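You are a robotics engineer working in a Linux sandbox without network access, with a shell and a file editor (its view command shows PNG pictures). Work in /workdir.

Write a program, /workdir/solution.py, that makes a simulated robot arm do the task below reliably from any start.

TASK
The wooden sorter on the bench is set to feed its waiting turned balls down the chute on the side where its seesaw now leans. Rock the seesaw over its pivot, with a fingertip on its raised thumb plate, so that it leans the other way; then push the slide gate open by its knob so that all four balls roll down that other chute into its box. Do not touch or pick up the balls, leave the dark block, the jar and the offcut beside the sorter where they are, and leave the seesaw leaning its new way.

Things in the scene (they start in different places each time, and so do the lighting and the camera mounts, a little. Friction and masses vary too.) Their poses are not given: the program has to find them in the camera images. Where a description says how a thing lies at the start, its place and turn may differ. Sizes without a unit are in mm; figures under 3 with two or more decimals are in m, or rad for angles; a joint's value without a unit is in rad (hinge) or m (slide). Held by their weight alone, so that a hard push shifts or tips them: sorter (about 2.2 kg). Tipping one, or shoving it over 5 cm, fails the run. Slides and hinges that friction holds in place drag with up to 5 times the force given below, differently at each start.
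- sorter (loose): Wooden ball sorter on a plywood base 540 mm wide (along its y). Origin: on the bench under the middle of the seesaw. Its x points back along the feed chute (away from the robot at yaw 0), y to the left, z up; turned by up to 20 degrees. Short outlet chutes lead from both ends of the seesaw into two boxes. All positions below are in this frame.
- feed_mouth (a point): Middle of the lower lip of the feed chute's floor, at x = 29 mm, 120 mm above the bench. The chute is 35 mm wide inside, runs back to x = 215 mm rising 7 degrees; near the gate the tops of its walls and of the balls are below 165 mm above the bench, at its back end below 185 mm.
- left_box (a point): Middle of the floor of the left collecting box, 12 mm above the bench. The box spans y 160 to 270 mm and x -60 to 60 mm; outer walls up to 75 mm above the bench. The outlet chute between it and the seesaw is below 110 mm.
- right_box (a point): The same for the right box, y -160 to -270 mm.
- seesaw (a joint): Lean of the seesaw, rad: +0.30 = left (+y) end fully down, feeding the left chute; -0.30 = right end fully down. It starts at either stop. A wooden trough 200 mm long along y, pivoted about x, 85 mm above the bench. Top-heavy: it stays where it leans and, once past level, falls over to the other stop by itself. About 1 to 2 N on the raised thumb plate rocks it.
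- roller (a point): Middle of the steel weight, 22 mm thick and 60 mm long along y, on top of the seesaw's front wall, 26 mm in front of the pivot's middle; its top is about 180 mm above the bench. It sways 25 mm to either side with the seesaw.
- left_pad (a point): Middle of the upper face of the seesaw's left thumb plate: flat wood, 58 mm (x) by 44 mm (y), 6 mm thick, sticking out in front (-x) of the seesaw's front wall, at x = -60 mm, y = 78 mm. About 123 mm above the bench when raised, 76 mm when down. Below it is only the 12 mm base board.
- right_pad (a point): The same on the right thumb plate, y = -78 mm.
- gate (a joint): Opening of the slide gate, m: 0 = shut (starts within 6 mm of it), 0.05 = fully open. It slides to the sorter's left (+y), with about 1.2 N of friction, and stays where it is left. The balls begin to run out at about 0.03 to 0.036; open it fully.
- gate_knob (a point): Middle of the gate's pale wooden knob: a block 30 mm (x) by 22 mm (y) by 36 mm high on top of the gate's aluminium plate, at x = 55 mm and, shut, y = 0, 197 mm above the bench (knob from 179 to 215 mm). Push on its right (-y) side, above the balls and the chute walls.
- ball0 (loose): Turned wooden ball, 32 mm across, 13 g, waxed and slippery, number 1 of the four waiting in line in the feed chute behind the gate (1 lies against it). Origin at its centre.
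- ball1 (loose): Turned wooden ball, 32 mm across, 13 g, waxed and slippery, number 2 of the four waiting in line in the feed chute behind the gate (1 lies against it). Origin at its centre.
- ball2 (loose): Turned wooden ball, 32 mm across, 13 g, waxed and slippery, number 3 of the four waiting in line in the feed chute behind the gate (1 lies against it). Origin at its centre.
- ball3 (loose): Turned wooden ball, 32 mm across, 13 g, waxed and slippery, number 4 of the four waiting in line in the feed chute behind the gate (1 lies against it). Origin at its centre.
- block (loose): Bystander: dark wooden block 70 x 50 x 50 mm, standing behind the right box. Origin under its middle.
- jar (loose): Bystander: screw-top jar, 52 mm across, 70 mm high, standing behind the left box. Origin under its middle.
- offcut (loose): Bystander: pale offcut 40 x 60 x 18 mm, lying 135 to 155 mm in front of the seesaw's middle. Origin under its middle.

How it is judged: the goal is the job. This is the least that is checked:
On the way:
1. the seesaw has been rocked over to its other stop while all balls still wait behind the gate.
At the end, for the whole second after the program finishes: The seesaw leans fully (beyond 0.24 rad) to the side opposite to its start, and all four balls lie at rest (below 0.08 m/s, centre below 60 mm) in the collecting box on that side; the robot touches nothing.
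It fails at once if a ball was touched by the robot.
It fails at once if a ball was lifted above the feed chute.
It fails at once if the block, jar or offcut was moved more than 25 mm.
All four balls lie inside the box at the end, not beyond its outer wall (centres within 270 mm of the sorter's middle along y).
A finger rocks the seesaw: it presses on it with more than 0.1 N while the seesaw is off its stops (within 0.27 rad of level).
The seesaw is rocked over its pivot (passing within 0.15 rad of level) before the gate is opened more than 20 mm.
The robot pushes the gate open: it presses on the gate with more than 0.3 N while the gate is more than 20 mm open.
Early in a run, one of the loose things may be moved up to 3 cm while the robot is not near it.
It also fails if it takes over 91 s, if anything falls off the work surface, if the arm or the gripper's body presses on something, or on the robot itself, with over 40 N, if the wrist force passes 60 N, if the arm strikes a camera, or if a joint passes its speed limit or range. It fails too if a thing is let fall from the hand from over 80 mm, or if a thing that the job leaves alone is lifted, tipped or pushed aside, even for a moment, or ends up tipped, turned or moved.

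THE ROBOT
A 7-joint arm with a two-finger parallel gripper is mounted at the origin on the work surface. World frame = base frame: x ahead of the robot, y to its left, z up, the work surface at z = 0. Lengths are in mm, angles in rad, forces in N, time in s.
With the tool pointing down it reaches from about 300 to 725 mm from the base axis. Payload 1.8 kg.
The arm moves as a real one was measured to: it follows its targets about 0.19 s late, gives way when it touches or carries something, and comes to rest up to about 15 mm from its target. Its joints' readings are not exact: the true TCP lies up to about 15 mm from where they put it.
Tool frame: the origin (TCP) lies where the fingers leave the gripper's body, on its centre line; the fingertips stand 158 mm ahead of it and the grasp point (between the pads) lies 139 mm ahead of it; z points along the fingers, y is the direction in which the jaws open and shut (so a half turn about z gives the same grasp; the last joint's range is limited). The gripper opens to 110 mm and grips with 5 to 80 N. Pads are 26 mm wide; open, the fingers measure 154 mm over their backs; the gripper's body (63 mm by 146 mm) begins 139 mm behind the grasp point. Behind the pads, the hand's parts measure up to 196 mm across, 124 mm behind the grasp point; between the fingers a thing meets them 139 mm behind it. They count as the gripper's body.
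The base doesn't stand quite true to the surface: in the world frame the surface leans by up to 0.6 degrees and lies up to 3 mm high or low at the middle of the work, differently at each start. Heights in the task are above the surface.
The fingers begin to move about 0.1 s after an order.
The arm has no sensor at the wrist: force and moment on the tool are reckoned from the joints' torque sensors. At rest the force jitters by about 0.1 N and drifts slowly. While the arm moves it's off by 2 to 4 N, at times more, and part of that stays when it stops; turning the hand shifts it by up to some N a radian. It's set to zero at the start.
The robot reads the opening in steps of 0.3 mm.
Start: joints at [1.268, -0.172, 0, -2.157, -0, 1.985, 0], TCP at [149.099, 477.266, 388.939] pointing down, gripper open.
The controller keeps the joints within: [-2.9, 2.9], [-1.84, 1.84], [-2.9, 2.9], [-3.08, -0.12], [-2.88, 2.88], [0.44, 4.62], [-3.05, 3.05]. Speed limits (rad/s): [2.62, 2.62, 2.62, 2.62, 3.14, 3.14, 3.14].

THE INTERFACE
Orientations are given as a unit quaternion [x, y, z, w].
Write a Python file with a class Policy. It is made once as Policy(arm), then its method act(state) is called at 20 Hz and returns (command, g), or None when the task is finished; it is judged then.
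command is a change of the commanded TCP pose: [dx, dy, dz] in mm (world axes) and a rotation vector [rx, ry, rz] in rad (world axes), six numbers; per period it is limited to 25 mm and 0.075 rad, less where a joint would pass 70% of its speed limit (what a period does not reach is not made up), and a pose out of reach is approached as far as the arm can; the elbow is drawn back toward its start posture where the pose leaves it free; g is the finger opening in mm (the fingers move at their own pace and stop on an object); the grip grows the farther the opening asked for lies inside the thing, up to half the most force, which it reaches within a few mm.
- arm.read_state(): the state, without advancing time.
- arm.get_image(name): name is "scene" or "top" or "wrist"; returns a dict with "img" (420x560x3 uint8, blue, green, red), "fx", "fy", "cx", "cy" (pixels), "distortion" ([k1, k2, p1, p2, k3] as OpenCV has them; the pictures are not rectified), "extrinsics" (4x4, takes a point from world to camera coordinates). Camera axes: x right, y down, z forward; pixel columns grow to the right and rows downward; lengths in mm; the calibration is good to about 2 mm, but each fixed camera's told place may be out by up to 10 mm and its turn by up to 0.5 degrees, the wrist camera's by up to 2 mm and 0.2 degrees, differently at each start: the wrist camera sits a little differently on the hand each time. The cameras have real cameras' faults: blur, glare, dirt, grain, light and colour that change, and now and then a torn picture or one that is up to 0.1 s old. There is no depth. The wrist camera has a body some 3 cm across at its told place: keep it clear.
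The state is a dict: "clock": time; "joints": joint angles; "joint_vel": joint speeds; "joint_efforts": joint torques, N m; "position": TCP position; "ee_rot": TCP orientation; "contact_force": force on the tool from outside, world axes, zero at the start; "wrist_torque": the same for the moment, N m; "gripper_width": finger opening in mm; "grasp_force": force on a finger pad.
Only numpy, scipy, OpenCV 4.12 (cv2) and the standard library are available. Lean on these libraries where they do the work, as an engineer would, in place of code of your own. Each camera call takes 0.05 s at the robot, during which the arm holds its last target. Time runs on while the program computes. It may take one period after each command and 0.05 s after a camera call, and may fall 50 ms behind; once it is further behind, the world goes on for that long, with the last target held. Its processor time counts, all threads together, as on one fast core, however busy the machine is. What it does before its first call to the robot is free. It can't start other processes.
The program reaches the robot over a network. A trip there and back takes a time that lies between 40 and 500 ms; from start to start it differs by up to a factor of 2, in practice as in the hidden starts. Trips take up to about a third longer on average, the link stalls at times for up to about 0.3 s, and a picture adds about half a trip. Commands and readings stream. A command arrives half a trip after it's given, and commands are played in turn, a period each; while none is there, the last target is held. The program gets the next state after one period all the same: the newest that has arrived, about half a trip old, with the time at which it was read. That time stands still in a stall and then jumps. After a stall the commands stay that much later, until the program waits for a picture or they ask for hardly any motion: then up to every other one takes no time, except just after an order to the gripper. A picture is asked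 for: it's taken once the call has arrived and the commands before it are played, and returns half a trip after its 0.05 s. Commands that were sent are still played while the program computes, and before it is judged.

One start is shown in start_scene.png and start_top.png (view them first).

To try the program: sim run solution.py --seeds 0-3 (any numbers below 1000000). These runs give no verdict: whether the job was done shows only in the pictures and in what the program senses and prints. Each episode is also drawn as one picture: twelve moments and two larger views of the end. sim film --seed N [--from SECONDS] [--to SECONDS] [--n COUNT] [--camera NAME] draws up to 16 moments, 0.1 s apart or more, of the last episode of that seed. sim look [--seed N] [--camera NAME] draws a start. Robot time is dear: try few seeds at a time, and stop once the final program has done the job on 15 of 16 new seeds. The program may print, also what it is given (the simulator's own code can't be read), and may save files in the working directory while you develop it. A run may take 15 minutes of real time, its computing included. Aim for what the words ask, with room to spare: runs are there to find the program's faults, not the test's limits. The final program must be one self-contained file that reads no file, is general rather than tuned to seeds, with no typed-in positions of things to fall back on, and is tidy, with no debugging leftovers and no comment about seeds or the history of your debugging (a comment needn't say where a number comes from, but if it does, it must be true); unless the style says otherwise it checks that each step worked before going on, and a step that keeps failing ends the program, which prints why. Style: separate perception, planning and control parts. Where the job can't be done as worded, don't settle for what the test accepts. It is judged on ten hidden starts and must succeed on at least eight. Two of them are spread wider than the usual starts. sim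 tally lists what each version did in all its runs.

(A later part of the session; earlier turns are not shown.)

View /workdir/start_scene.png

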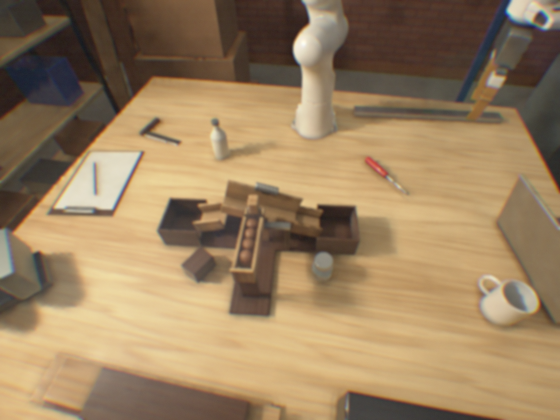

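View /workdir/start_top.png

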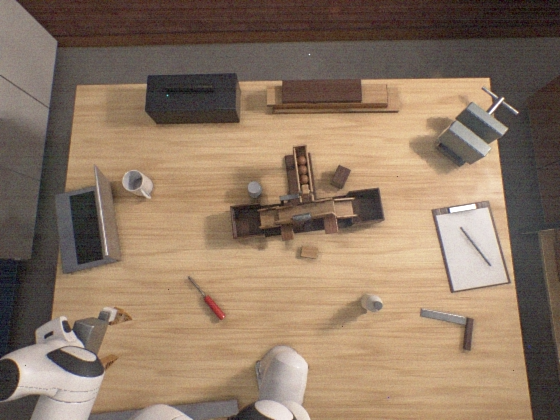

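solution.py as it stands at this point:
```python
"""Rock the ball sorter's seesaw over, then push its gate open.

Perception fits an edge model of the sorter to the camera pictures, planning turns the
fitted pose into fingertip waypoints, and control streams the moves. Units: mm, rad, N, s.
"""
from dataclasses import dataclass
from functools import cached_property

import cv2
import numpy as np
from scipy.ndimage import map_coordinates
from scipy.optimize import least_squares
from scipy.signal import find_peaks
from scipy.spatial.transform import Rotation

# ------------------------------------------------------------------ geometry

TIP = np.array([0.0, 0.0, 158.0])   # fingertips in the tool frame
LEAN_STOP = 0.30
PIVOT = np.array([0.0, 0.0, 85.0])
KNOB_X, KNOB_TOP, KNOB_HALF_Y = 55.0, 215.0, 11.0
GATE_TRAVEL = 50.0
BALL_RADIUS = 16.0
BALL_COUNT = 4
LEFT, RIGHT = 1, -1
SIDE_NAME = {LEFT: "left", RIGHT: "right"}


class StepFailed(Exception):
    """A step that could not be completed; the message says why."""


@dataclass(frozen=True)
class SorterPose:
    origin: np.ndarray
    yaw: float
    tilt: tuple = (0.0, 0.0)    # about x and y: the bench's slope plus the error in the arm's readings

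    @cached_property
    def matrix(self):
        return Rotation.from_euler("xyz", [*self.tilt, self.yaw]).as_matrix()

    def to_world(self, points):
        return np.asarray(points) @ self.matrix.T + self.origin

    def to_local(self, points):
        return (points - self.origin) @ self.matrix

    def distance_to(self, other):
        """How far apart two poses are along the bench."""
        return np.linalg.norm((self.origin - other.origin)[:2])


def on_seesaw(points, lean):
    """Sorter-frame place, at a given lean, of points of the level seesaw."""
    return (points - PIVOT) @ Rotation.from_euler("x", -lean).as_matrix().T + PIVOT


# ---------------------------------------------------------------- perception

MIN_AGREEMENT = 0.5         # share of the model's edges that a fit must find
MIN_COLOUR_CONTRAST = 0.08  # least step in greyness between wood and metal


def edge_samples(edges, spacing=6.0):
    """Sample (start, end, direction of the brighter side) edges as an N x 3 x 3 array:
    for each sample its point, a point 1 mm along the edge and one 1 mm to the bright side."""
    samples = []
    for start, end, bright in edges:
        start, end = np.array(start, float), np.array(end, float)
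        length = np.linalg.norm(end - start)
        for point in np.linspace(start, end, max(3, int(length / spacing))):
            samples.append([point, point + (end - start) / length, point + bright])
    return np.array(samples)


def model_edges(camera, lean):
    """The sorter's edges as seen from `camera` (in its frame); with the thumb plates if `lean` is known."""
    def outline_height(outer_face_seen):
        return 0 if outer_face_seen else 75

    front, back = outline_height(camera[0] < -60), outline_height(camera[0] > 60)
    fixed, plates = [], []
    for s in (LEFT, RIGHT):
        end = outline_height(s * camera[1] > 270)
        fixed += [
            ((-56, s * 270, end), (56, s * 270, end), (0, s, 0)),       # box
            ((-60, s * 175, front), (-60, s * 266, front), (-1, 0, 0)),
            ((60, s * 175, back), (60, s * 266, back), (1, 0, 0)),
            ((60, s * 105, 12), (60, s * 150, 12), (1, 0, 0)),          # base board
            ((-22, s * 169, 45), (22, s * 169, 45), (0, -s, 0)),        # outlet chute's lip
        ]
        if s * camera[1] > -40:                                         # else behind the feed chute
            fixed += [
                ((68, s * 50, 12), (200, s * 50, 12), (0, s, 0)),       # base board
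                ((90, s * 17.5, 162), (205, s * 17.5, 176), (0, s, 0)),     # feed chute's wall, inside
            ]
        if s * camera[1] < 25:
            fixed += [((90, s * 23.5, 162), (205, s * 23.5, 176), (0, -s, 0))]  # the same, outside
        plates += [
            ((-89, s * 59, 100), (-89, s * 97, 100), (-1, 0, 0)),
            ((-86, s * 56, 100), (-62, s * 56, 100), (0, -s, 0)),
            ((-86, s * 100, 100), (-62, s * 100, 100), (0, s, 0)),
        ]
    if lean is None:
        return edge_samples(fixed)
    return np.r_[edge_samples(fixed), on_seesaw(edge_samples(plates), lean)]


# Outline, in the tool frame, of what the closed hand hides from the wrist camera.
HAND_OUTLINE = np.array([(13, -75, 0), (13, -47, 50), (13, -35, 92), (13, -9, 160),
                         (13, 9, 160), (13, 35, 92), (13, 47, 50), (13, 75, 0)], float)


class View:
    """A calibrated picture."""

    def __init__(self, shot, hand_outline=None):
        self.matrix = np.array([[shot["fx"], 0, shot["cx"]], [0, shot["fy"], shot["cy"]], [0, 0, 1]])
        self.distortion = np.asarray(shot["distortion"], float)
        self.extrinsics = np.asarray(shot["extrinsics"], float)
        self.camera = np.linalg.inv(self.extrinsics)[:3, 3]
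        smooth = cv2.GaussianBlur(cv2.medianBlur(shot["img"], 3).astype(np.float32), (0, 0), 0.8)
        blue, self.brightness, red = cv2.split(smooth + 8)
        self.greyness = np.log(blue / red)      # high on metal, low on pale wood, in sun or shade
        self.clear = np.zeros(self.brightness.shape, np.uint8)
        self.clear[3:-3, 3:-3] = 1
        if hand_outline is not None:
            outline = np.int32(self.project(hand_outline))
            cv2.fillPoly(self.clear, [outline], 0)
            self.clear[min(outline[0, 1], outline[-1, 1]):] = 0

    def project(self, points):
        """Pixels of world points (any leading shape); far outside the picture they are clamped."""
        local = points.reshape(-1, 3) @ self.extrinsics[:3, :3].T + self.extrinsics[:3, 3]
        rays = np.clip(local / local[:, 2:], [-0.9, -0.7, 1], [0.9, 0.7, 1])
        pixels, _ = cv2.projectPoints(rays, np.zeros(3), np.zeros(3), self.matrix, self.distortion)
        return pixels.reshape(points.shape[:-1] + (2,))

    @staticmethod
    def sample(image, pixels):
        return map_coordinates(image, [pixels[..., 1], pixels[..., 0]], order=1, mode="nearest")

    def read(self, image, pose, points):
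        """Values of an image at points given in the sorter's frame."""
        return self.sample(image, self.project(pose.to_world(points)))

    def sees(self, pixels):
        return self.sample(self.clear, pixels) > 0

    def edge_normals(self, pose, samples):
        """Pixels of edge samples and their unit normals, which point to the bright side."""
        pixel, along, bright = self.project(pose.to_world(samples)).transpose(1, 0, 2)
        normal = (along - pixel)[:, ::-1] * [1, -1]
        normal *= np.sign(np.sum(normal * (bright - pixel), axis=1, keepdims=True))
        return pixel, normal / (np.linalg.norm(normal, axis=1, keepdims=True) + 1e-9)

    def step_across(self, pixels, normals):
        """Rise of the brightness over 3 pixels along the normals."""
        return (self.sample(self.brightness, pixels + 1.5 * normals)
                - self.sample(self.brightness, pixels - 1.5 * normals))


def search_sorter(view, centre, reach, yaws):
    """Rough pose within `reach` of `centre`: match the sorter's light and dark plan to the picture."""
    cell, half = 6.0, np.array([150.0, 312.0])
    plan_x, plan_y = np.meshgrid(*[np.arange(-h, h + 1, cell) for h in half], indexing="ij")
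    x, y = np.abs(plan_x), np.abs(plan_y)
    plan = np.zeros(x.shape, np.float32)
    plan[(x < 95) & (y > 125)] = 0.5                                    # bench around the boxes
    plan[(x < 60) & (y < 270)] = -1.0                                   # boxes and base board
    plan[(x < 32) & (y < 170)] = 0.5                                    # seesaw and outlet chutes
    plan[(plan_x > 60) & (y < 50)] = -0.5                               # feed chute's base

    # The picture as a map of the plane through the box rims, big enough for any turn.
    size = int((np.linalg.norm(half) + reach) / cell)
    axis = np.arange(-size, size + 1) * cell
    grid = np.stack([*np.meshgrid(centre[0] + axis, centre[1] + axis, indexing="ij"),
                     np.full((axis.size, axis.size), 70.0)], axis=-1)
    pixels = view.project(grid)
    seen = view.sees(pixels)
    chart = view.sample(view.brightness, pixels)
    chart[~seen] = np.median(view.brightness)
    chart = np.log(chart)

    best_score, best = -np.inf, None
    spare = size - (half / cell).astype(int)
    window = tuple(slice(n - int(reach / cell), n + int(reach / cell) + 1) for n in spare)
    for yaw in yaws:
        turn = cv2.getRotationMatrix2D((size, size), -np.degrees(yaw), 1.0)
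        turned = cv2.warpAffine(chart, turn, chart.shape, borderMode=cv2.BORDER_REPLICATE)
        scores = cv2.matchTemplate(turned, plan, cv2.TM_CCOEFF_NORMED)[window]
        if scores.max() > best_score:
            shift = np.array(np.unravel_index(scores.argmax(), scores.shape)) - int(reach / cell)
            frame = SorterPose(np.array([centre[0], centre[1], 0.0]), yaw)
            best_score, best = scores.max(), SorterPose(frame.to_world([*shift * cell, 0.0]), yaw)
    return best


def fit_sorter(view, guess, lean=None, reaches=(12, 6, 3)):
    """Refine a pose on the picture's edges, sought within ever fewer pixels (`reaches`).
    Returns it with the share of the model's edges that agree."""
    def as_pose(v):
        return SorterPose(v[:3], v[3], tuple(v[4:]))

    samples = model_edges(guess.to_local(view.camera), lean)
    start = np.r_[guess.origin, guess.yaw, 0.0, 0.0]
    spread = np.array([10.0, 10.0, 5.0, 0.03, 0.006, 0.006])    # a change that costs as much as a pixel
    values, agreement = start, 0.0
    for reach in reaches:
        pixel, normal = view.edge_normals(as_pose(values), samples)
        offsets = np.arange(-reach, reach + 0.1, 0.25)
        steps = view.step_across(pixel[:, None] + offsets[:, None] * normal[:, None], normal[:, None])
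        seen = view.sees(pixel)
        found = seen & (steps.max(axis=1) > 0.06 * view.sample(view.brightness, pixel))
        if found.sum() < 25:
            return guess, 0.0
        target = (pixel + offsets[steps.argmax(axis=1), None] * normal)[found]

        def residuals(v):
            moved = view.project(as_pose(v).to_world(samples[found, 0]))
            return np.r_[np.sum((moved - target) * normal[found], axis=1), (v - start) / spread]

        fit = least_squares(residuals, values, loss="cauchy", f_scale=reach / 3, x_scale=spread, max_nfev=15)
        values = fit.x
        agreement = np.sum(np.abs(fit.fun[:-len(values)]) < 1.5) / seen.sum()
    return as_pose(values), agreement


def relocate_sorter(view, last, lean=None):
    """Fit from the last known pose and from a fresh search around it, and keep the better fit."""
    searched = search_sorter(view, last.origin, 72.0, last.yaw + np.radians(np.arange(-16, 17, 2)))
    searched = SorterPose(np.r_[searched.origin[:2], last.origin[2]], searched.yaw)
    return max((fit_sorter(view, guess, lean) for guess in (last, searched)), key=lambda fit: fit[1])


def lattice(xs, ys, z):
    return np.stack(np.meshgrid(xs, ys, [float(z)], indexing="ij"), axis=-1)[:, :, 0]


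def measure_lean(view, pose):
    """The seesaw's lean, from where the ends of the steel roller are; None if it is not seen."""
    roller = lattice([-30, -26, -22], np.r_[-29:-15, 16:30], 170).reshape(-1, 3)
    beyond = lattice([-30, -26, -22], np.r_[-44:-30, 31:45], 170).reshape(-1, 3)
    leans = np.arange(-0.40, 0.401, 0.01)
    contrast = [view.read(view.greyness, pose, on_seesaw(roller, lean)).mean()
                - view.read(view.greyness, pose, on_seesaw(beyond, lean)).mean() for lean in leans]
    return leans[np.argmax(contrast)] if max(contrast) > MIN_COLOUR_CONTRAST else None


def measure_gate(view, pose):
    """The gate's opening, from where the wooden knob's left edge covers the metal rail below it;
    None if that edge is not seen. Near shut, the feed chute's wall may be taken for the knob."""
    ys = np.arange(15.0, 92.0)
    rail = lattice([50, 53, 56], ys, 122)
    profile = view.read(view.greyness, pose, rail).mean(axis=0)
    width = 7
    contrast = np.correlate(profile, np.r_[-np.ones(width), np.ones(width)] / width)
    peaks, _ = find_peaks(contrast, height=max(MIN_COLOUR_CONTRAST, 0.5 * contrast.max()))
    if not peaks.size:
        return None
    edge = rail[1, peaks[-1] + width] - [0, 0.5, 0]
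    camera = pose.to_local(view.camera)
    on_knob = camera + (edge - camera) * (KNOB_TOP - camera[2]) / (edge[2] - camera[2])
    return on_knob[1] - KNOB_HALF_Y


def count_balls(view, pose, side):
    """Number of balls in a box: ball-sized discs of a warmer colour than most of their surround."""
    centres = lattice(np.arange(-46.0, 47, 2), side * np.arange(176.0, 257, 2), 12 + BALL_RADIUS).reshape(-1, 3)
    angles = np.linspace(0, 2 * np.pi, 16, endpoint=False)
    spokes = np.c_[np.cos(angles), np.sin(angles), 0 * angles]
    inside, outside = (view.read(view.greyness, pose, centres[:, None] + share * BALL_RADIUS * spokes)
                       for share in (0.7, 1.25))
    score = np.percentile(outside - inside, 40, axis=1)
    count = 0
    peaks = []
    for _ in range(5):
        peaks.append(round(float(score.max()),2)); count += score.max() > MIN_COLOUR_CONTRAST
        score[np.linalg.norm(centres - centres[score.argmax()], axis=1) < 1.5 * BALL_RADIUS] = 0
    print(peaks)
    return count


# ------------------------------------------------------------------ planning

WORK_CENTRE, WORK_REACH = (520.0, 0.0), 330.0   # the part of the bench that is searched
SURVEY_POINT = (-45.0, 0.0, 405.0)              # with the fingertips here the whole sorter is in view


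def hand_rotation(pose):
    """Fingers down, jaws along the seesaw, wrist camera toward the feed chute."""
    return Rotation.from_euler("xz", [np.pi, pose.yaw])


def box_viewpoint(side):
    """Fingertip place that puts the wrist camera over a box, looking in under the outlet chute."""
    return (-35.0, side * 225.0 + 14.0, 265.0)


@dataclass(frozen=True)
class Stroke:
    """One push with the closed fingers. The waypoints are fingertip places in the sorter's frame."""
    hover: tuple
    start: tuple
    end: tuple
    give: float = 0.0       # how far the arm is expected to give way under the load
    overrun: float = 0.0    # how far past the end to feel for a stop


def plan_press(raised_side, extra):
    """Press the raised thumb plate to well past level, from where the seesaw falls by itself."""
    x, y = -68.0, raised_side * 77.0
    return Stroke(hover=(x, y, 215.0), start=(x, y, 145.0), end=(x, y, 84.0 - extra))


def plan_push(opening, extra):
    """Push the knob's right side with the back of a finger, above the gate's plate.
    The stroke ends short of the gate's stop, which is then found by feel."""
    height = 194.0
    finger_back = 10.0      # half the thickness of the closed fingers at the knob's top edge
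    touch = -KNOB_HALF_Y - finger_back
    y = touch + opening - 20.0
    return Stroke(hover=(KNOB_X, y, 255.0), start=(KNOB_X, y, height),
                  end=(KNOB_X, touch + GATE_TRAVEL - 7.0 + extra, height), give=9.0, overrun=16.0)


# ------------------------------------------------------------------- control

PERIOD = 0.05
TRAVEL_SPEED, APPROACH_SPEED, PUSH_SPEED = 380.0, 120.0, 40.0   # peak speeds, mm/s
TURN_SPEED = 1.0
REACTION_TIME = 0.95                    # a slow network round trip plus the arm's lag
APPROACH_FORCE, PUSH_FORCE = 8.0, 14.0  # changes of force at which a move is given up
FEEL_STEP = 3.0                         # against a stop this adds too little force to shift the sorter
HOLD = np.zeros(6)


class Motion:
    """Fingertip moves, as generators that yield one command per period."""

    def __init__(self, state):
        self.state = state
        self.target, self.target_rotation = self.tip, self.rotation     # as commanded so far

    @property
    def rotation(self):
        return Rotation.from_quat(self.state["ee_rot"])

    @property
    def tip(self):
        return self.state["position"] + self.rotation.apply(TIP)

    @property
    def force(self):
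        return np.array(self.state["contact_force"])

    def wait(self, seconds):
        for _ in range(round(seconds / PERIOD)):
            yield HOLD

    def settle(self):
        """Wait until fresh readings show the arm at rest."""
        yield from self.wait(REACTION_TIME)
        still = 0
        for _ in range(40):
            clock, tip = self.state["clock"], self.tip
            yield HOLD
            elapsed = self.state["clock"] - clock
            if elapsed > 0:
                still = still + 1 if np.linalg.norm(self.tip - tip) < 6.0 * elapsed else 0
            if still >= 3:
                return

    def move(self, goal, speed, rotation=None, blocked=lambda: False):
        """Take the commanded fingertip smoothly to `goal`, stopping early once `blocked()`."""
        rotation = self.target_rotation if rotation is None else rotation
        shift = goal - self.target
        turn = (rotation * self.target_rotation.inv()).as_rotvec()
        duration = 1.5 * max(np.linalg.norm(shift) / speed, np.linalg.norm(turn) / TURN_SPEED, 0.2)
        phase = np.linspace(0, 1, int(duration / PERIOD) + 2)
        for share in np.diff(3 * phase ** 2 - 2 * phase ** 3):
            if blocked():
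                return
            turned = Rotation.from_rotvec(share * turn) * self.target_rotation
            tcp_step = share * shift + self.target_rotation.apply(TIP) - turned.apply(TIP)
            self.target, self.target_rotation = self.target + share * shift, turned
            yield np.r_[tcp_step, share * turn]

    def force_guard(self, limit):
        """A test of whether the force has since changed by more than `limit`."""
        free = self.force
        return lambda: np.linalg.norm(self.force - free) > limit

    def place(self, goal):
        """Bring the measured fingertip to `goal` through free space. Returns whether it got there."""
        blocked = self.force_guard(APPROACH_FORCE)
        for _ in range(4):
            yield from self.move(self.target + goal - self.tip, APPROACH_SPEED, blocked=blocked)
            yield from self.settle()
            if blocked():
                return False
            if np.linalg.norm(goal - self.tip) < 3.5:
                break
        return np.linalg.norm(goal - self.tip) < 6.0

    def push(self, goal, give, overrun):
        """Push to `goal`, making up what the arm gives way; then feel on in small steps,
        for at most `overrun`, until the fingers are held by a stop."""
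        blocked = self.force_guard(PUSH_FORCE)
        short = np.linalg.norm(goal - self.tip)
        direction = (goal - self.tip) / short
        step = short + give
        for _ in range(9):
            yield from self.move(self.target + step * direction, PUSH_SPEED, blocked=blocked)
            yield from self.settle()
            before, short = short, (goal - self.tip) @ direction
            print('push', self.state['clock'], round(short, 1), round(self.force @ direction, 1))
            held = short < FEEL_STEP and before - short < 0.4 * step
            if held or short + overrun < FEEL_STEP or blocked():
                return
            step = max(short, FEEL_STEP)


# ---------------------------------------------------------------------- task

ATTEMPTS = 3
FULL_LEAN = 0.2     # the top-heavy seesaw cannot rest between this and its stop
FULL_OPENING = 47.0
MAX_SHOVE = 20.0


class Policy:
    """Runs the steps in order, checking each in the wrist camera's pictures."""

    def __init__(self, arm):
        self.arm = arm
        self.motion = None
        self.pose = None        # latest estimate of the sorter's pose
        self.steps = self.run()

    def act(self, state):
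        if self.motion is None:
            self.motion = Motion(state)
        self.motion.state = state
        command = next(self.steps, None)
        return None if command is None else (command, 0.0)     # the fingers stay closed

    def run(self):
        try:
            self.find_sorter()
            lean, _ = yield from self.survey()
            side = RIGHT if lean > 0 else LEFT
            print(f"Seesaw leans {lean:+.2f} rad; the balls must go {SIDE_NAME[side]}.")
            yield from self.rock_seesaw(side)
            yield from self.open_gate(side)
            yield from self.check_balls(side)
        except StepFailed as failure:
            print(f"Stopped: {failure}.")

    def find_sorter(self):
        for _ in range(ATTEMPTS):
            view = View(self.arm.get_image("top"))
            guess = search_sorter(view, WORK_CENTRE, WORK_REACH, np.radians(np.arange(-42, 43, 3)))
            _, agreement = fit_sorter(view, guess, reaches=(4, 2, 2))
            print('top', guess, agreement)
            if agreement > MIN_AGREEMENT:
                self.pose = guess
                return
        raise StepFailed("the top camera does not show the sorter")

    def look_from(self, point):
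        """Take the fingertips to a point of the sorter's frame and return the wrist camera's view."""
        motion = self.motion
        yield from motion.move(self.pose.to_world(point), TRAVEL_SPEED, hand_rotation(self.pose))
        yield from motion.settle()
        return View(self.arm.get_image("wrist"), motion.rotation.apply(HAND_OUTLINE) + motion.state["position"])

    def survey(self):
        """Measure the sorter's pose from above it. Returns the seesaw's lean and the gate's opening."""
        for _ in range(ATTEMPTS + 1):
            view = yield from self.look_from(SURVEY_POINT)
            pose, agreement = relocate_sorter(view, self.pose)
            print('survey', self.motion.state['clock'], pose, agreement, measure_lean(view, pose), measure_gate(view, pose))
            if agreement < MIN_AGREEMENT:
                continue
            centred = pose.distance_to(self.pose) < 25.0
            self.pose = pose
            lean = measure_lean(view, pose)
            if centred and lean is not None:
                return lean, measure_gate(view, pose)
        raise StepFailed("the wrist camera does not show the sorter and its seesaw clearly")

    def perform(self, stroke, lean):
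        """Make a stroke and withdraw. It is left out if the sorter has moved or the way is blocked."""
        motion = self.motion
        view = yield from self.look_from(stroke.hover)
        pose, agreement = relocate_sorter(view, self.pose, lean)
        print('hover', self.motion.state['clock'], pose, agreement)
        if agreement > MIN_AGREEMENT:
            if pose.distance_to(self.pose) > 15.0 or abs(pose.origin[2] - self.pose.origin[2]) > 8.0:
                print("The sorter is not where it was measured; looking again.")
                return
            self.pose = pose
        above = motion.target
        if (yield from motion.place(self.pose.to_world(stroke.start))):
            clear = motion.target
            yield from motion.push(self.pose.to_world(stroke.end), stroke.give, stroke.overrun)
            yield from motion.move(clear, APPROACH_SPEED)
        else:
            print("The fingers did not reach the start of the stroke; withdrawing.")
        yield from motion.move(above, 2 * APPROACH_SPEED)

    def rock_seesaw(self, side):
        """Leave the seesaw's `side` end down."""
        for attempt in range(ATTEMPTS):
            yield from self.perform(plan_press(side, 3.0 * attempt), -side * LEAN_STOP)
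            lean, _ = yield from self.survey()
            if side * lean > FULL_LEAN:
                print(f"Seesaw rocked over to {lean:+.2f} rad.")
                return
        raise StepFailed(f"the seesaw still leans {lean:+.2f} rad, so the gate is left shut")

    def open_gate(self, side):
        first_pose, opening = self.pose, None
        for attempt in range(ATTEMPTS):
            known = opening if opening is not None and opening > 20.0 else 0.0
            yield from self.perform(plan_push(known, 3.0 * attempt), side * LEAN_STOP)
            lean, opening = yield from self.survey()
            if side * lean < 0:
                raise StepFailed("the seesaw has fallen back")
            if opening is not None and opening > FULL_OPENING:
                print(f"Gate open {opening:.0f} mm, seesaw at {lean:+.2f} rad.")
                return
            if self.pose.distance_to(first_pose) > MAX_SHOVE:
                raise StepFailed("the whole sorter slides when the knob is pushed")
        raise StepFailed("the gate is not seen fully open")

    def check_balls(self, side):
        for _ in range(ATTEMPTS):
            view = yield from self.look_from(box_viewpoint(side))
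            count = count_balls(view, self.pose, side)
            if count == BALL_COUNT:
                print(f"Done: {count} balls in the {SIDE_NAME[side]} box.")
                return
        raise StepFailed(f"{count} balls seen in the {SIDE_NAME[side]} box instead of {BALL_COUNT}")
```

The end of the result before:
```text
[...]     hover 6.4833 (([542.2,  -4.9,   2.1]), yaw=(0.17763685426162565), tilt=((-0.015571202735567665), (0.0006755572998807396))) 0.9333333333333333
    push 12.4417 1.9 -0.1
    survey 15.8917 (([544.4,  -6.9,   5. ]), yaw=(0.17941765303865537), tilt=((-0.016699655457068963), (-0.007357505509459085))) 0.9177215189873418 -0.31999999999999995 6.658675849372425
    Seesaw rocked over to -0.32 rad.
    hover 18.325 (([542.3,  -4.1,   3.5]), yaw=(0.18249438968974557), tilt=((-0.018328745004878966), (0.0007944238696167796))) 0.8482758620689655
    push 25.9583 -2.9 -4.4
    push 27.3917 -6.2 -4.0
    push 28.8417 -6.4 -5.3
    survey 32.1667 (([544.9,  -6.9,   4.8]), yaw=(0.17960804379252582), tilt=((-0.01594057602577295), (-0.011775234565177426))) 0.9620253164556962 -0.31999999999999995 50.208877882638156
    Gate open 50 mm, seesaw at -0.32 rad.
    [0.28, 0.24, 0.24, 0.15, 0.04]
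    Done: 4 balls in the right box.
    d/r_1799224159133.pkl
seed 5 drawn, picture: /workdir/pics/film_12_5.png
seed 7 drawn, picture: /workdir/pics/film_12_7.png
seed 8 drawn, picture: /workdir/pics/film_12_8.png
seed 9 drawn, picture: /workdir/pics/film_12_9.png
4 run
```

```bash
cd /workdir; python3 - <<'E'
import re
s=open('solution.py').read()
s=re.sub(r" *print\('(top|survey|hover|push)'.*\n","",s)
a=s.index('    count = 0\n    peaks');b=s.index('# ------------------------------------------------------------------ planning')
s=s[:a]+'''    count = 0
    while score.max() > MIN_BALL_CONTRAST:
        count += 1
        score[np.linalg.norm(centres - centres[score.argmax()], axis=1) < 1.6 * BALL_RADIUS] = 0
    return count


'''+s[b:]
s=s.replace("MIN_COLOUR_CONTRAST = 0.08  # least step in greyness between wood and metal\n","MIN_COLOUR_CONTRAST = 0.08  # least step in greyness between wood and metal\nMIN_BALL_CONTRAST = 0.10    # the same between a ball and its box\n")
s=s.replace('''def box_viewpoint(side):
    """Fingertip place that puts the wrist camera over a box, looking in under the outlet chute."""
    return (-35.0, side * 225.0 + 14.0, 265.0)
''','''def box_viewpoint(pose, side):
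    """Fingertip place that puts the wrist camera over a box, as nearly as the arm can reach."""
    point = pose.to_world((-35.0, side * 225.0 + 14.0, 265.0))
    point[:2] *= min(1.0, EASY_REACH / np.linalg.norm(point[:2]))
    return pose.to_local(point)
''').replace("box_viewpoint(side))","box_viewpoint(self.pose, side))")
s=s.replace("the whole sorter is in view\n","the whole sorter is in view\nEASY_REACH = 690.0                              # from the base axis\n")
s=s.replace("if side * lean < 0:","if side * lean < FULL_LEAN:").replace('"the seesaw has fallen back"','f"the seesaw has gone back to {lean:+.2f} rad"')
s=s.replace('''            known = opening if opening is not None and opening > 20.0 else 0.0
''','''            known = opening if opening is not None and opening > 20.0 else 0.0  # small readings are unsure
''')
s=s.replace('''    def open_gate(self, side):
''','''    def open_gate(self, side):
        """Leave the gate fully open, with the seesaw's `side` end still down."""
''')
s=s.replace("def lattice(xs, ys, z):\n",'def lattice(xs, ys, z):\n    """A level grid of points, len(xs) x len(ys) x 3."""\n')
s=s.replace('''        """Make a stroke and withdraw. It is left out if the sorter has moved or the way is blocked."""''','''        """Measure again from close by, make the stroke and withdraw.
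        The stroke is left out if the sorter has moved or the way is blocked."""''')
open('solution.py','w').write(s)
E
cat > cb.py <<'E'
import pickle,glob
from solution import *
for f in sorted(glob.glob('d/r_*')):
    sh,log=pickle.load(open(f,'rb'));o=[]
    for s in sh[1:]:
        r=Rotation.from_quat(s['st']['ee_rot']);P=SorterPose(*s['pose']);tip=P.to_local(s['st']['position']+r.apply(TIP))
        if abs(tip[1])>150: o.append(count_balls(View(s['shot']),P,np.sign(tip[1])))
    print(o,end=' ')
E
python3 cb.py
cat > inj.py <<'E'


_pp, _pu, _n = plan_press, plan_push, dict(p=0, u=0, s=0)
def plan_press(s, e):
    _n['p'] += 1
    return _pp(s, -32 if _n['p'] == 2 else 0 if _n['p'] == 1 else e)
def plan_push(o, e):
    _n['u'] += 1; k = _pu(o, e); print('push plan', o, k)
    return Stroke(k.hover, k.start, (k.end[0], 3.0, k.end[2]), 9.0) if _n['u'] == 1 else k
class Policy(Policy):
    def survey(s):
        r = yield from super().survey(); _n['s'] += 1; print('survey', s.motion.state['clock'], s.pose.origin, r)
        if _n['s'] == 1: s.pose = SorterPose(s.pose.origin + [20, -23, 0], s.pose.yaw)
        return r
E
cat solution.py dbg.py inj.py > dev.py; sim run dev.py --seeds 10; cat solution.py
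```

```text
[4] [4] [4] [4] [4] [4] [4] [4] [5, 4] [4] seed 10: ran (70.5 s)
  peaks (forces smoothed over 0.04 s; joint_speed as a share of its limit): {'wrist_N': 5.7, 'joint_speed': 0.4}
  printed:
    survey 4.0917 [606.2 -16.6   6.1] (np.float64(0.3200000000000006), np.float64(5.956886567306803))
    Seesaw leans +0.32 rad; the balls must go right.
    The sorter is not where it was measured; looking again.
    survey 11.8917 [606.1 -17.    5.8] (np.float64(0.3100000000000006), np.float64(5.83131047429276))
    survey 24.1167 [606.1 -16.9   6. ] (np.float64(0.3200000000000006), np.float64(6.432323347706408))
    survey 38.5583 [606.1 -17.    6. ] (np.float64(-0.31999999999999995), np.float64(6.112242371028863))
    Seesaw rocked over to -0.32 rad.
    push plan 0.0 Stroke(hover=(55.0, -41.0, 255.0), start=(55.0, -41.0, 194.0), end=(55.0, 22.0, 194.0), give=9.0, overrun=16.0)
    survey 51.55 [606.2 -17.2   6. ] (np.float64(-0.31999999999999995), np.float64(28.215351772168603))
    push plan 28.215351772168603 Stroke(hover=(55.0, np.float64(-12.784648227831397), 255.0), start=(55.0, np.float64(-12.784648227831397), 194.0), end=(55.0, 25.0, 194.0), give=9.0, overrun=16.0)
    survey 65.425 [606.2 -17.2   5.7] (np.float64(-0.31999999999999995), np.float64(51.8071562737188))
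    Gate open 52 mm, seesaw at -0.32 rad.
    Done: 4 balls in the right box.
    d/r_1799224239948.pkl
seed 10 drawn, picture: /workdir/pics/film_13_10.png
1 run
"""Rock the ball sorter's seesaw over, then push its gate open.

Perception fits an edge model of the sorter to the camera pictures, planning turns the
fitted pose into fingertip waypoints, and control streams the moves. Units: mm, rad, N, s.
"""
from dataclasses import dataclass
from functools import cached_property

import cv2
import numpy as np
from scipy.ndimage import map_coordinates
from scipy.optimize import least_squares
from scipy.signal import find_peaks
from scipy.spatial.transform import Rotation

# ------------------------------------------------------------------ geometry

TIP = np.array([0.0, 0.0, 158.0])   # fingertips in the tool frame
LEAN_STOP = 0.30
PIVOT = np.array([0.0, 0.0, 85.0])
KNOB_X, KNOB_TOP, KNOB_HALF_Y = 55.0, 215.0, 11.0
GATE_TRAVEL = 50.0
BALL_RADIUS = 16.0
BALL_COUNT = 4
LEFT, RIGHT = 1, -1
SIDE_NAME = {LEFT: "left", RIGHT: "right"}


class StepFailed(Exception):
    """A step that could not be completed; the message says why."""


@dataclass(frozen=True)
class SorterPose:
    origin: np.ndarray
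    yaw: float
    tilt: tuple = (0.0, 0.0)    # about x and y: the bench's slope plus the error in the arm's readings

    @cached_property
    def matrix(self):
        return Rotation.from_euler("xyz", [*self.tilt, self.yaw]).as_matrix()

    def to_world(self, points):
        return np.asarray(points) @ self.matrix.T + self.origin

    def to_local(self, points):
        return (points - self.origin) @ self.matrix

    def distance_to(self, other):
        """How far apart two poses are along the bench."""
        return np.linalg.norm((self.origin - other.origin)[:2])


def on_seesaw(points, lean):
    """Sorter-frame place, at a given lean, of points of the level seesaw."""
    return (points - PIVOT) @ Rotation.from_euler("x", -lean).as_matrix().T + PIVOT


# ---------------------------------------------------------------- perception

MIN_AGREEMENT = 0.5         # share of the model's edges that a fit must find
MIN_COLOUR_CONTRAST = 0.08  # least step in greyness between wood and metal
MIN_BALL_CONTRAST = 0.10    # the same between a ball and its box


def edge_samples(edges, spacing=6.0):
    """Sample (start, end, direction of the brighter side) edges as an N x 3 x 3 array:
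    for each sample its point, a point 1 mm along the edge and one 1 mm to the bright side."""
    samples = []
    for start, end, bright in edges:
        start, end = np.array(start, float), np.array(end, float)
        length = np.linalg.norm(end - start)
        for point in np.linspace(start, end, max(3, int(length / spacing))):
            samples.append([point, point + (end - start) / length, point + bright])
    return np.array(samples)


def model_edges(camera, lean):
    """The sorter's edges as seen from `camera` (in its frame); with the thumb plates if `lean` is known."""
    def outline_height(outer_face_seen):
        return 0 if outer_face_seen else 75

    front, back = outline_height(camera[0] < -60), outline_height(camera[0] > 60)
    fixed, plates = [], []
    for s in (LEFT, RIGHT):
        end = outline_height(s * camera[1] > 270)
        fixed += [
            ((-56, s * 270, end), (56, s * 270, end), (0, s, 0)),       # box
            ((-60, s * 175, front), (-60, s * 266, front), (-1, 0, 0)),
            ((60, s * 175, back), (60, s * 266, back), (1, 0, 0)),
            ((60, s * 105, 12), (60, s * 150, 12), (1, 0, 0)),          # base board
            ((-22, s * 169, 45), (22, s * 169, 45), (0, -s, 0)),        # outlet chute's lip
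        ]
        if s * camera[1] > -40:                                         # else behind the feed chute
            fixed += [
                ((68, s * 50, 12), (200, s * 50, 12), (0, s, 0)),       # base board
                ((90, s * 17.5, 162), (205, s * 17.5, 176), (0, s, 0)),     # feed chute's wall, inside
            ]
        if s * camera[1] < 25:
            fixed += [((90, s * 23.5, 162), (205, s * 23.5, 176), (0, -s, 0))]  # the same, outside
        plates += [
            ((-89, s * 59, 100), (-89, s * 97, 100), (-1, 0, 0)),
            ((-86, s * 56, 100), (-62, s * 56, 100), (0, -s, 0)),
            ((-86, s * 100, 100), (-62, s * 100, 100), (0, s, 0)),
        ]
    if lean is None:
        return edge_samples(fixed)
    return np.r_[edge_samples(fixed), on_seesaw(edge_samples(plates), lean)]


# Outline, in the tool frame, of what the closed hand hides from the wrist camera.
HAND_OUTLINE = np.array([(13, -75, 0), (13, -47, 50), (13, -35, 92), (13, -9, 160),
                         (13, 9, 160), (13, 35, 92), (13, 47, 50), (13, 75, 0)], float)


class View:
    """A calibrated picture."""

    def __init__(self, shot, hand_outline=None):
        self.matrix = np.array([[shot["fx"], 0, shot["cx"]], [0, shot["fy"], shot["cy"]], [0, 0, 1]])
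        self.distortion = np.asarray(shot["distortion"], float)
        self.extrinsics = np.asarray(shot["extrinsics"], float)
        self.camera = np.linalg.inv(self.extrinsics)[:3, 3]
        smooth = cv2.GaussianBlur(cv2.medianBlur(shot["img"], 3).astype(np.float32), (0, 0), 0.8)
        blue, self.brightness, red = cv2.split(smooth + 8)
        self.greyness = np.log(blue / red)      # high on metal, low on pale wood, in sun or shade
        self.clear = np.zeros(self.brightness.shape, np.uint8)
        self.clear[3:-3, 3:-3] = 1
        if hand_outline is not None:
            outline = np.int32(self.project(hand_outline))
            cv2.fillPoly(self.clear, [outline], 0)
            self.clear[min(outline[0, 1], outline[-1, 1]):] = 0

    def project(self, points):
        """Pixels of world points (any leading shape); far outside the picture they are clamped."""
        local = points.reshape(-1, 3) @ self.extrinsics[:3, :3].T + self.extrinsics[:3, 3]
        rays = np.clip(local / local[:, 2:], [-0.9, -0.7, 1], [0.9, 0.7, 1])
        pixels, _ = cv2.projectPoints(rays, np.zeros(3), np.zeros(3), self.matrix, self.distortion)
        return pixels.reshape(points.shape[:-1] + (2,))

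    @staticmethod
    def sample(image, pixels):
        return map_coordinates(image, [pixels[..., 1], pixels[..., 0]], order=1, mode="nearest")

    def read(self, image, pose, points):
        """Values of an image at points given in the sorter's frame."""
        return self.sample(image, self.project(pose.to_world(points)))

    def sees(self, pixels):
        return self.sample(self.clear, pixels) > 0

    def edge_normals(self, pose, samples):
        """Pixels of edge samples and their unit normals, which point to the bright side."""
        pixel, along, bright = self.project(pose.to_world(samples)).transpose(1, 0, 2)
        normal = (along - pixel)[:, ::-1] * [1, -1]
        normal *= np.sign(np.sum(normal * (bright - pixel), axis=1, keepdims=True))
        return pixel, normal / (np.linalg.norm(normal, axis=1, keepdims=True) + 1e-9)

    def step_across(self, pixels, normals):
        """Rise of the brightness over 3 pixels along the normals."""
        return (self.sample(self.brightness, pixels + 1.5 * normals)
                - self.sample(self.brightness, pixels - 1.5 * normals))


def search_sorter(view, centre, reach, yaws):
    """Rough pose within `reach` of `centre`: match the sorter's light and dark plan to the picture."""
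    cell, half = 6.0, np.array([150.0, 312.0])
    plan_x, plan_y = np.meshgrid(*[np.arange(-h, h + 1, cell) for h in half], indexing="ij")
    x, y = np.abs(plan_x), np.abs(plan_y)
    plan = np.zeros(x.shape, np.float32)
    plan[(x < 95) & (y > 125)] = 0.5                                    # bench around the boxes
    plan[(x < 60) & (y < 270)] = -1.0                                   # boxes and base board
    plan[(x < 32) & (y < 170)] = 0.5                                    # seesaw and outlet chutes
    plan[(plan_x > 60) & (y < 50)] = -0.5                               # feed chute's base

    # The picture as a map of the plane through the box rims, big enough for any turn.
    size = int((np.linalg.norm(half) + reach) / cell)
    axis = np.arange(-size, size + 1) * cell
    grid = np.stack([*np.meshgrid(centre[0] + axis, centre[1] + axis, indexing="ij"),
                     np.full((axis.size, axis.size), 70.0)], axis=-1)
    pixels = view.project(grid)
    seen = view.sees(pixels)
    chart = view.sample(view.brightness, pixels)
    chart[~seen] = np.median(view.brightness)
    chart = np.log(chart)

    best_score, best = -np.inf, None
    spare = size - (half / cell).astype(int)
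    window = tuple(slice(n - int(reach / cell), n + int(reach / cell) + 1) for n in spare)
    for yaw in yaws:
        turn = cv2.getRotationMatrix2D((size, size), -np.degrees(yaw), 1.0)
        turned = cv2.warpAffine(chart, turn, chart.shape, borderMode=cv2.BORDER_REPLICATE)
        scores = cv2.matchTemplate(turned, plan, cv2.TM_CCOEFF_NORMED)[window]
        if scores.max() > best_score:
            shift = np.array(np.unravel_index(scores.argmax(), scores.shape)) - int(reach / cell)
            frame = SorterPose(np.array([centre[0], centre[1], 0.0]), yaw)
            best_score, best = scores.max(), SorterPose(frame.to_world([*shift * cell, 0.0]), yaw)
    return best


def fit_sorter(view, guess, lean=None, reaches=(12, 6, 3)):
    """Refine a pose on the picture's edges, sought within ever fewer pixels (`reaches`).
    Returns it with the share of the model's edges that agree."""
    def as_pose(v):
        return SorterPose(v[:3], v[3], tuple(v[4:]))

    samples = model_edges(guess.to_local(view.camera), lean)
    start = np.r_[guess.origin, guess.yaw, 0.0, 0.0]
    spread = np.array([10.0, 10.0, 5.0, 0.03, 0.006, 0.006])    # a change that costs as much as a pixel
    values, agreement = start, 0.0
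    for reach in reaches:
        pixel, normal = view.edge_normals(as_pose(values), samples)
        offsets = np.arange(-reach, reach + 0.1, 0.25)
        steps = view.step_across(pixel[:, None] + offsets[:, None] * normal[:, None], normal[:, None])
        seen = view.sees(pixel)
        found = seen & (steps.max(axis=1) > 0.06 * view.sample(view.brightness, pixel))
        if found.sum() < 25:
            return guess, 0.0
        target = (pixel + offsets[steps.argmax(axis=1), None] * normal)[found]

        def residuals(v):
            moved = view.project(as_pose(v).to_world(samples[found, 0]))
            return np.r_[np.sum((moved - target) * normal[found], axis=1), (v - start) / spread]

        fit = least_squares(residuals, values, loss="cauchy", f_scale=reach / 3, x_scale=spread, max_nfev=15)
        values = fit.x
        agreement = np.sum(np.abs(fit.fun[:-len(values)]) < 1.5) / seen.sum()
    return as_pose(values), agreement


def relocate_sorter(view, last, lean=None):
    """Fit from the last known pose and from a fresh search around it, and keep the better fit."""
    searched = search_sorter(view, last.origin, 72.0, last.yaw + np.radians(np.arange(-16, 17, 2)))
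    searched = SorterPose(np.r_[searched.origin[:2], last.origin[2]], searched.yaw)
    return max((fit_sorter(view, guess, lean) for guess in (last, searched)), key=lambda fit: fit[1])


def lattice(xs, ys, z):
    """A level grid of points, len(xs) x len(ys) x 3."""
    return np.stack(np.meshgrid(xs, ys, [float(z)], indexing="ij"), axis=-1)[:, :, 0]


def measure_lean(view, pose):
    """The seesaw's lean, from where the ends of the steel roller are; None if it is not seen."""
    roller = lattice([-30, -26, -22], np.r_[-29:-15, 16:30], 170).reshape(-1, 3)
    beyond = lattice([-30, -26, -22], np.r_[-44:-30, 31:45], 170).reshape(-1, 3)
    leans = np.arange(-0.40, 0.401, 0.01)
    contrast = [view.read(view.greyness, pose, on_seesaw(roller, lean)).mean()
                - view.read(view.greyness, pose, on_seesaw(beyond, lean)).mean() for lean in leans]
    return leans[np.argmax(contrast)] if max(contrast) > MIN_COLOUR_CONTRAST else None


def measure_gate(view, pose):
    """The gate's opening, from where the wooden knob's left edge covers the metal rail below it;
    None if that edge is not seen. Near shut, the feed chute's wall may be taken for the knob."""
    ys = np.arange(15.0, 92.0)
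    rail = lattice([50, 53, 56], ys, 122)
    profile = view.read(view.greyness, pose, rail).mean(axis=0)
    width = 7
    contrast = np.correlate(profile, np.r_[-np.ones(width), np.ones(width)] / width)
    peaks, _ = find_peaks(contrast, height=max(MIN_COLOUR_CONTRAST, 0.5 * contrast.max()))
    if not peaks.size:
        return None
    edge = rail[1, peaks[-1] + width] - [0, 0.5, 0]
    camera = pose.to_local(view.camera)
    on_knob = camera + (edge - camera) * (KNOB_TOP - camera[2]) / (edge[2] - camera[2])
    return on_knob[1] - KNOB_HALF_Y


def count_balls(view, pose, side):
    """Number of balls in a box: ball-sized discs of a warmer colour than most of their surround."""
    centres = lattice(np.arange(-46.0, 47, 2), side * np.arange(176.0, 257, 2), 12 + BALL_RADIUS).reshape(-1, 3)
    angles = np.linspace(0, 2 * np.pi, 16, endpoint=False)
    spokes = np.c_[np.cos(angles), np.sin(angles), 0 * angles]
    inside, outside = (view.read(view.greyness, pose, centres[:, None] + share * BALL_RADIUS * spokes)
                       for share in (0.7, 1.25))
    score = np.percentile(outside - inside, 40, axis=1)
    count = 0
    while score.max() > MIN_BALL_CONTRAST:
        count += 1
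        score[np.linalg.norm(centres - centres[score.argmax()], axis=1) < 1.6 * BALL_RADIUS] = 0
    return count


# ------------------------------------------------------------------ planning

WORK_CENTRE, WORK_REACH = (520.0, 0.0), 330.0   # the part of the bench that is searched
SURVEY_POINT = (-45.0, 0.0, 405.0)              # with the fingertips here the whole sorter is in view
EASY_REACH = 690.0                              # from the base axis


def hand_rotation(pose):
    """Fingers down, jaws along the seesaw, wrist camera toward the feed chute."""
    return Rotation.from_euler("xz", [np.pi, pose.yaw])


def box_viewpoint(pose, side):
    """Fingertip place that puts the wrist camera over a box, as nearly as the arm can reach."""
    point = pose.to_world((-35.0, side * 225.0 + 14.0, 265.0))
    point[:2] *= min(1.0, EASY_REACH / np.linalg.norm(point[:2]))
    return pose.to_local(point)


@dataclass(frozen=True)
class Stroke:
    """One push with the closed fingers. The waypoints are fingertip places in the sorter's frame."""
    hover: tuple
    start: tuple
    end: tuple
    give: float = 0.0       # how far the arm is expected to give way under the load
    overrun: float = 0.0    # how far past the end to feel for a stop


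def plan_press(raised_side, extra):
    """Press the raised thumb plate to well past level, from where the seesaw falls by itself."""
    x, y = -68.0, raised_side * 77.0
    return Stroke(hover=(x, y, 215.0), start=(x, y, 145.0), end=(x, y, 84.0 - extra))


def plan_push(opening, extra):
    """Push the knob's right side with the back of a finger, above the gate's plate.
    The stroke ends short of the gate's stop, which is then found by feel."""
    height = 194.0
    finger_back = 10.0      # half the thickness of the closed fingers at the knob's top edge
    touch = -KNOB_HALF_Y - finger_back
    y = touch + opening - 20.0
    return Stroke(hover=(KNOB_X, y, 255.0), start=(KNOB_X, y, height),
                  end=(KNOB_X, touch + GATE_TRAVEL - 7.0 + extra, height), give=9.0, overrun=16.0)


# ------------------------------------------------------------------- control

PERIOD = 0.05
TRAVEL_SPEED, APPROACH_SPEED, PUSH_SPEED = 380.0, 120.0, 40.0   # peak speeds, mm/s
TURN_SPEED = 1.0
REACTION_TIME = 0.95                    # a slow network round trip plus the arm's lag
APPROACH_FORCE, PUSH_FORCE = 8.0, 14.0  # changes of force at which a move is given up
FEEL_STEP = 3.0                         # against a stop this adds too little force to shift the sorter
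HOLD = np.zeros(6)


class Motion:
    """Fingertip moves, as generators that yield one command per period."""

    def __init__(self, state):
        self.state = state
        self.target, self.target_rotation = self.tip, self.rotation     # as commanded so far

    @property
    def rotation(self):
        return Rotation.from_quat(self.state["ee_rot"])

    @property
    def tip(self):
        return self.state["position"] + self.rotation.apply(TIP)

    @property
    def force(self):
        return np.array(self.state["contact_force"])

    def wait(self, seconds):
        for _ in range(round(seconds / PERIOD)):
            yield HOLD

    def settle(self):
        """Wait until fresh readings show the arm at rest."""
        yield from self.wait(REACTION_TIME)
        still = 0
        for _ in range(40):
            clock, tip = self.state["clock"], self.tip
            yield HOLD
            elapsed = self.state["clock"] - clock
            if elapsed > 0:
                still = still + 1 if np.linalg.norm(self.tip - tip) < 6.0 * elapsed else 0
            if still >= 3:
                return

    def move(self, goal, speed, rotation=None, blocked=lambda: False):
        """Take the commanded fingertip smoothly to `goal`, stopping early once `blocked()`."""
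        rotation = self.target_rotation if rotation is None else rotation
        shift = goal - self.target
        turn = (rotation * self.target_rotation.inv()).as_rotvec()
        duration = 1.5 * max(np.linalg.norm(shift) / speed, np.linalg.norm(turn) / TURN_SPEED, 0.2)
        phase = np.linspace(0, 1, int(duration / PERIOD) + 2)
        for share in np.diff(3 * phase ** 2 - 2 * phase ** 3):
            if blocked():
                return
            turned = Rotation.from_rotvec(share * turn) * self.target_rotation
            tcp_step = share * shift + self.target_rotation.apply(TIP) - turned.apply(TIP)
            self.target, self.target_rotation = self.target + share * shift, turned
            yield np.r_[tcp_step, share * turn]

    def force_guard(self, limit):
        """A test of whether the force has since changed by more than `limit`."""
        free = self.force
        return lambda: np.linalg.norm(self.force - free) > limit

    def place(self, goal):
        """Bring the measured fingertip to `goal` through free space. Returns whether it got there."""
        blocked = self.force_guard(APPROACH_FORCE)
        for _ in range(4):
            yield from self.move(self.target + goal - self.tip, APPROACH_SPEED, blocked=blocked)
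            yield from self.settle()
            if blocked():
                return False
            if np.linalg.norm(goal - self.tip) < 3.5:
                break
        return np.linalg.norm(goal - self.tip) < 6.0

    def push(self, goal, give, overrun):
        """Push to `goal`, making up what the arm gives way; then feel on in small steps,
        for at most `overrun`, until the fingers are held by a stop."""
        blocked = self.force_guard(PUSH_FORCE)
        short = np.linalg.norm(goal - self.tip)
        direction = (goal - self.tip) / short
        step = short + give
        for _ in range(9):
            yield from self.move(self.target + step * direction, PUSH_SPEED, blocked=blocked)
            yield from self.settle()
            before, short = short, (goal - self.tip) @ direction
            held = short < FEEL_STEP and before - short < 0.4 * step
            if held or short + overrun < FEEL_STEP or blocked():
                return
            step = max(short, FEEL_STEP)


# ---------------------------------------------------------------------- task

ATTEMPTS = 3
FULL_LEAN = 0.2     # the top-heavy seesaw cannot rest between this and its stop
FULL_OPENING = 47.0
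MAX_SHOVE = 20.0


class Policy:
    """Runs the steps in order, checking each in the wrist camera's pictures."""

    def __init__(self, arm):
        self.arm = arm
        self.motion = None
        self.pose = None        # latest estimate of the sorter's pose
        self.steps = self.run()

    def act(self, state):
        if self.motion is None:
            self.motion = Motion(state)
        self.motion.state = state
        command = next(self.steps, None)
        return None if command is None else (command, 0.0)     # the fingers stay closed

    def run(self):
        try:
            self.find_sorter()
            lean, _ = yield from self.survey()
            side = RIGHT if lean > 0 else LEFT
            print(f"Seesaw leans {lean:+.2f} rad; the balls must go {SIDE_NAME[side]}.")
            yield from self.rock_seesaw(side)
            yield from self.open_gate(side)
            yield from self.check_balls(side)
        except StepFailed as failure:
            print(f"Stopped: {failure}.")

    def find_sorter(self):
        for _ in range(ATTEMPTS):
            view = View(self.arm.get_image("top"))
            guess = search_sorter(view, WORK_CENTRE, WORK_REACH, np.radians(np.arange(-42, 43, 3)))
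            _, agreement = fit_sorter(view, guess, reaches=(4, 2, 2))
            if agreement > MIN_AGREEMENT:
                self.pose = guess
                return
        raise StepFailed("the top camera does not show the sorter")

    def look_from(self, point):
        """Take the fingertips to a point of the sorter's frame and return the wrist camera's view."""
        motion = self.motion
        yield from motion.move(self.pose.to_world(point), TRAVEL_SPEED, hand_rotation(self.pose))
        yield from motion.settle()
        return View(self.arm.get_image("wrist"), motion.rotation.apply(HAND_OUTLINE) + motion.state["position"])

    def survey(self):
        """Measure the sorter's pose from above it. Returns the seesaw's lean and the gate's opening."""
        for _ in range(ATTEMPTS + 1):
            view = yield from self.look_from(SURVEY_POINT)
            pose, agreement = relocate_sorter(view, self.pose)
            if agreement < MIN_AGREEMENT:
                continue
            centred = pose.distance_to(self.pose) < 25.0
            self.pose = pose
            lean = measure_lean(view, pose)
            if centred and lean is not None:
                return lean, measure_gate(view, pose)
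        raise StepFailed("the wrist camera does not show the sorter and its seesaw clearly")

    def perform(self, stroke, lean):
        """Measure again from close by, make the stroke and withdraw.
        The stroke is left out if the sorter has moved or the way is blocked."""
        motion = self.motion
        view = yield from self.look_from(stroke.hover)
        pose, agreement = relocate_sorter(view, self.pose, lean)
        if agreement > MIN_AGREEMENT:
            if pose.distance_to(self.pose) > 15.0 or abs(pose.origin[2] - self.pose.origin[2]) > 8.0:
                print("The sorter is not where it was measured; looking again.")
                return
            self.pose = pose
        above = motion.target
        if (yield from motion.place(self.pose.to_world(stroke.start))):
            clear = motion.target
            yield from motion.push(self.pose.to_world(stroke.end), stroke.give, stroke.overrun)
            yield from motion.move(clear, APPROACH_SPEED)
        else:
            print("The fingers did not reach the start of the stroke; withdrawing.")
        yield from motion.move(above, 2 * APPROACH_SPEED)

    def rock_seesaw(self, side):
        """Leave the seesaw's `side` end down."""
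        for attempt in range(ATTEMPTS):
            yield from self.perform(plan_press(side, 3.0 * attempt), -side * LEAN_STOP)
            lean, _ = yield from self.survey()
            if side * lean > FULL_LEAN:
                print(f"Seesaw rocked over to {lean:+.2f} rad.")
                return
        raise StepFailed(f"the seesaw still leans {lean:+.2f} rad, so the gate is left shut")

    def open_gate(self, side):
        """Leave the gate fully open, with the seesaw's `side` end still down."""
        first_pose, opening = self.pose, None
        for attempt in range(ATTEMPTS):
            known = opening if opening is not None and opening > 20.0 else 0.0  # small readings are unsure
            yield from self.perform(plan_push(known, 3.0 * attempt), side * LEAN_STOP)
            lean, opening = yield from self.survey()
            if side * lean < FULL_LEAN:
                raise StepFailed(f"the seesaw has gone back to {lean:+.2f} rad")
            if opening is not None and opening > FULL_OPENING:
                print(f"Gate open {opening:.0f} mm, seesaw at {lean:+.2f} rad.")
                return
            if self.pose.distance_to(first_pose) > MAX_SHOVE:
                raise StepFailed("the whole sorter slides when the knob is pushed")
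        raise StepFailed("the gate is not seen fully open")

    def check_balls(self, side):
        for _ in range(ATTEMPTS):
            view = yield from self.look_from(box_viewpoint(self.pose, side))
            count = count_balls(view, self.pose, side)
            if count == BALL_COUNT:
                print(f"Done: {count} balls in the {SIDE_NAME[side]} box.")
                return
        raise StepFailed(f"{count} balls seen in the {SIDE_NAME[side]} box instead of {BALL_COUNT}")
```

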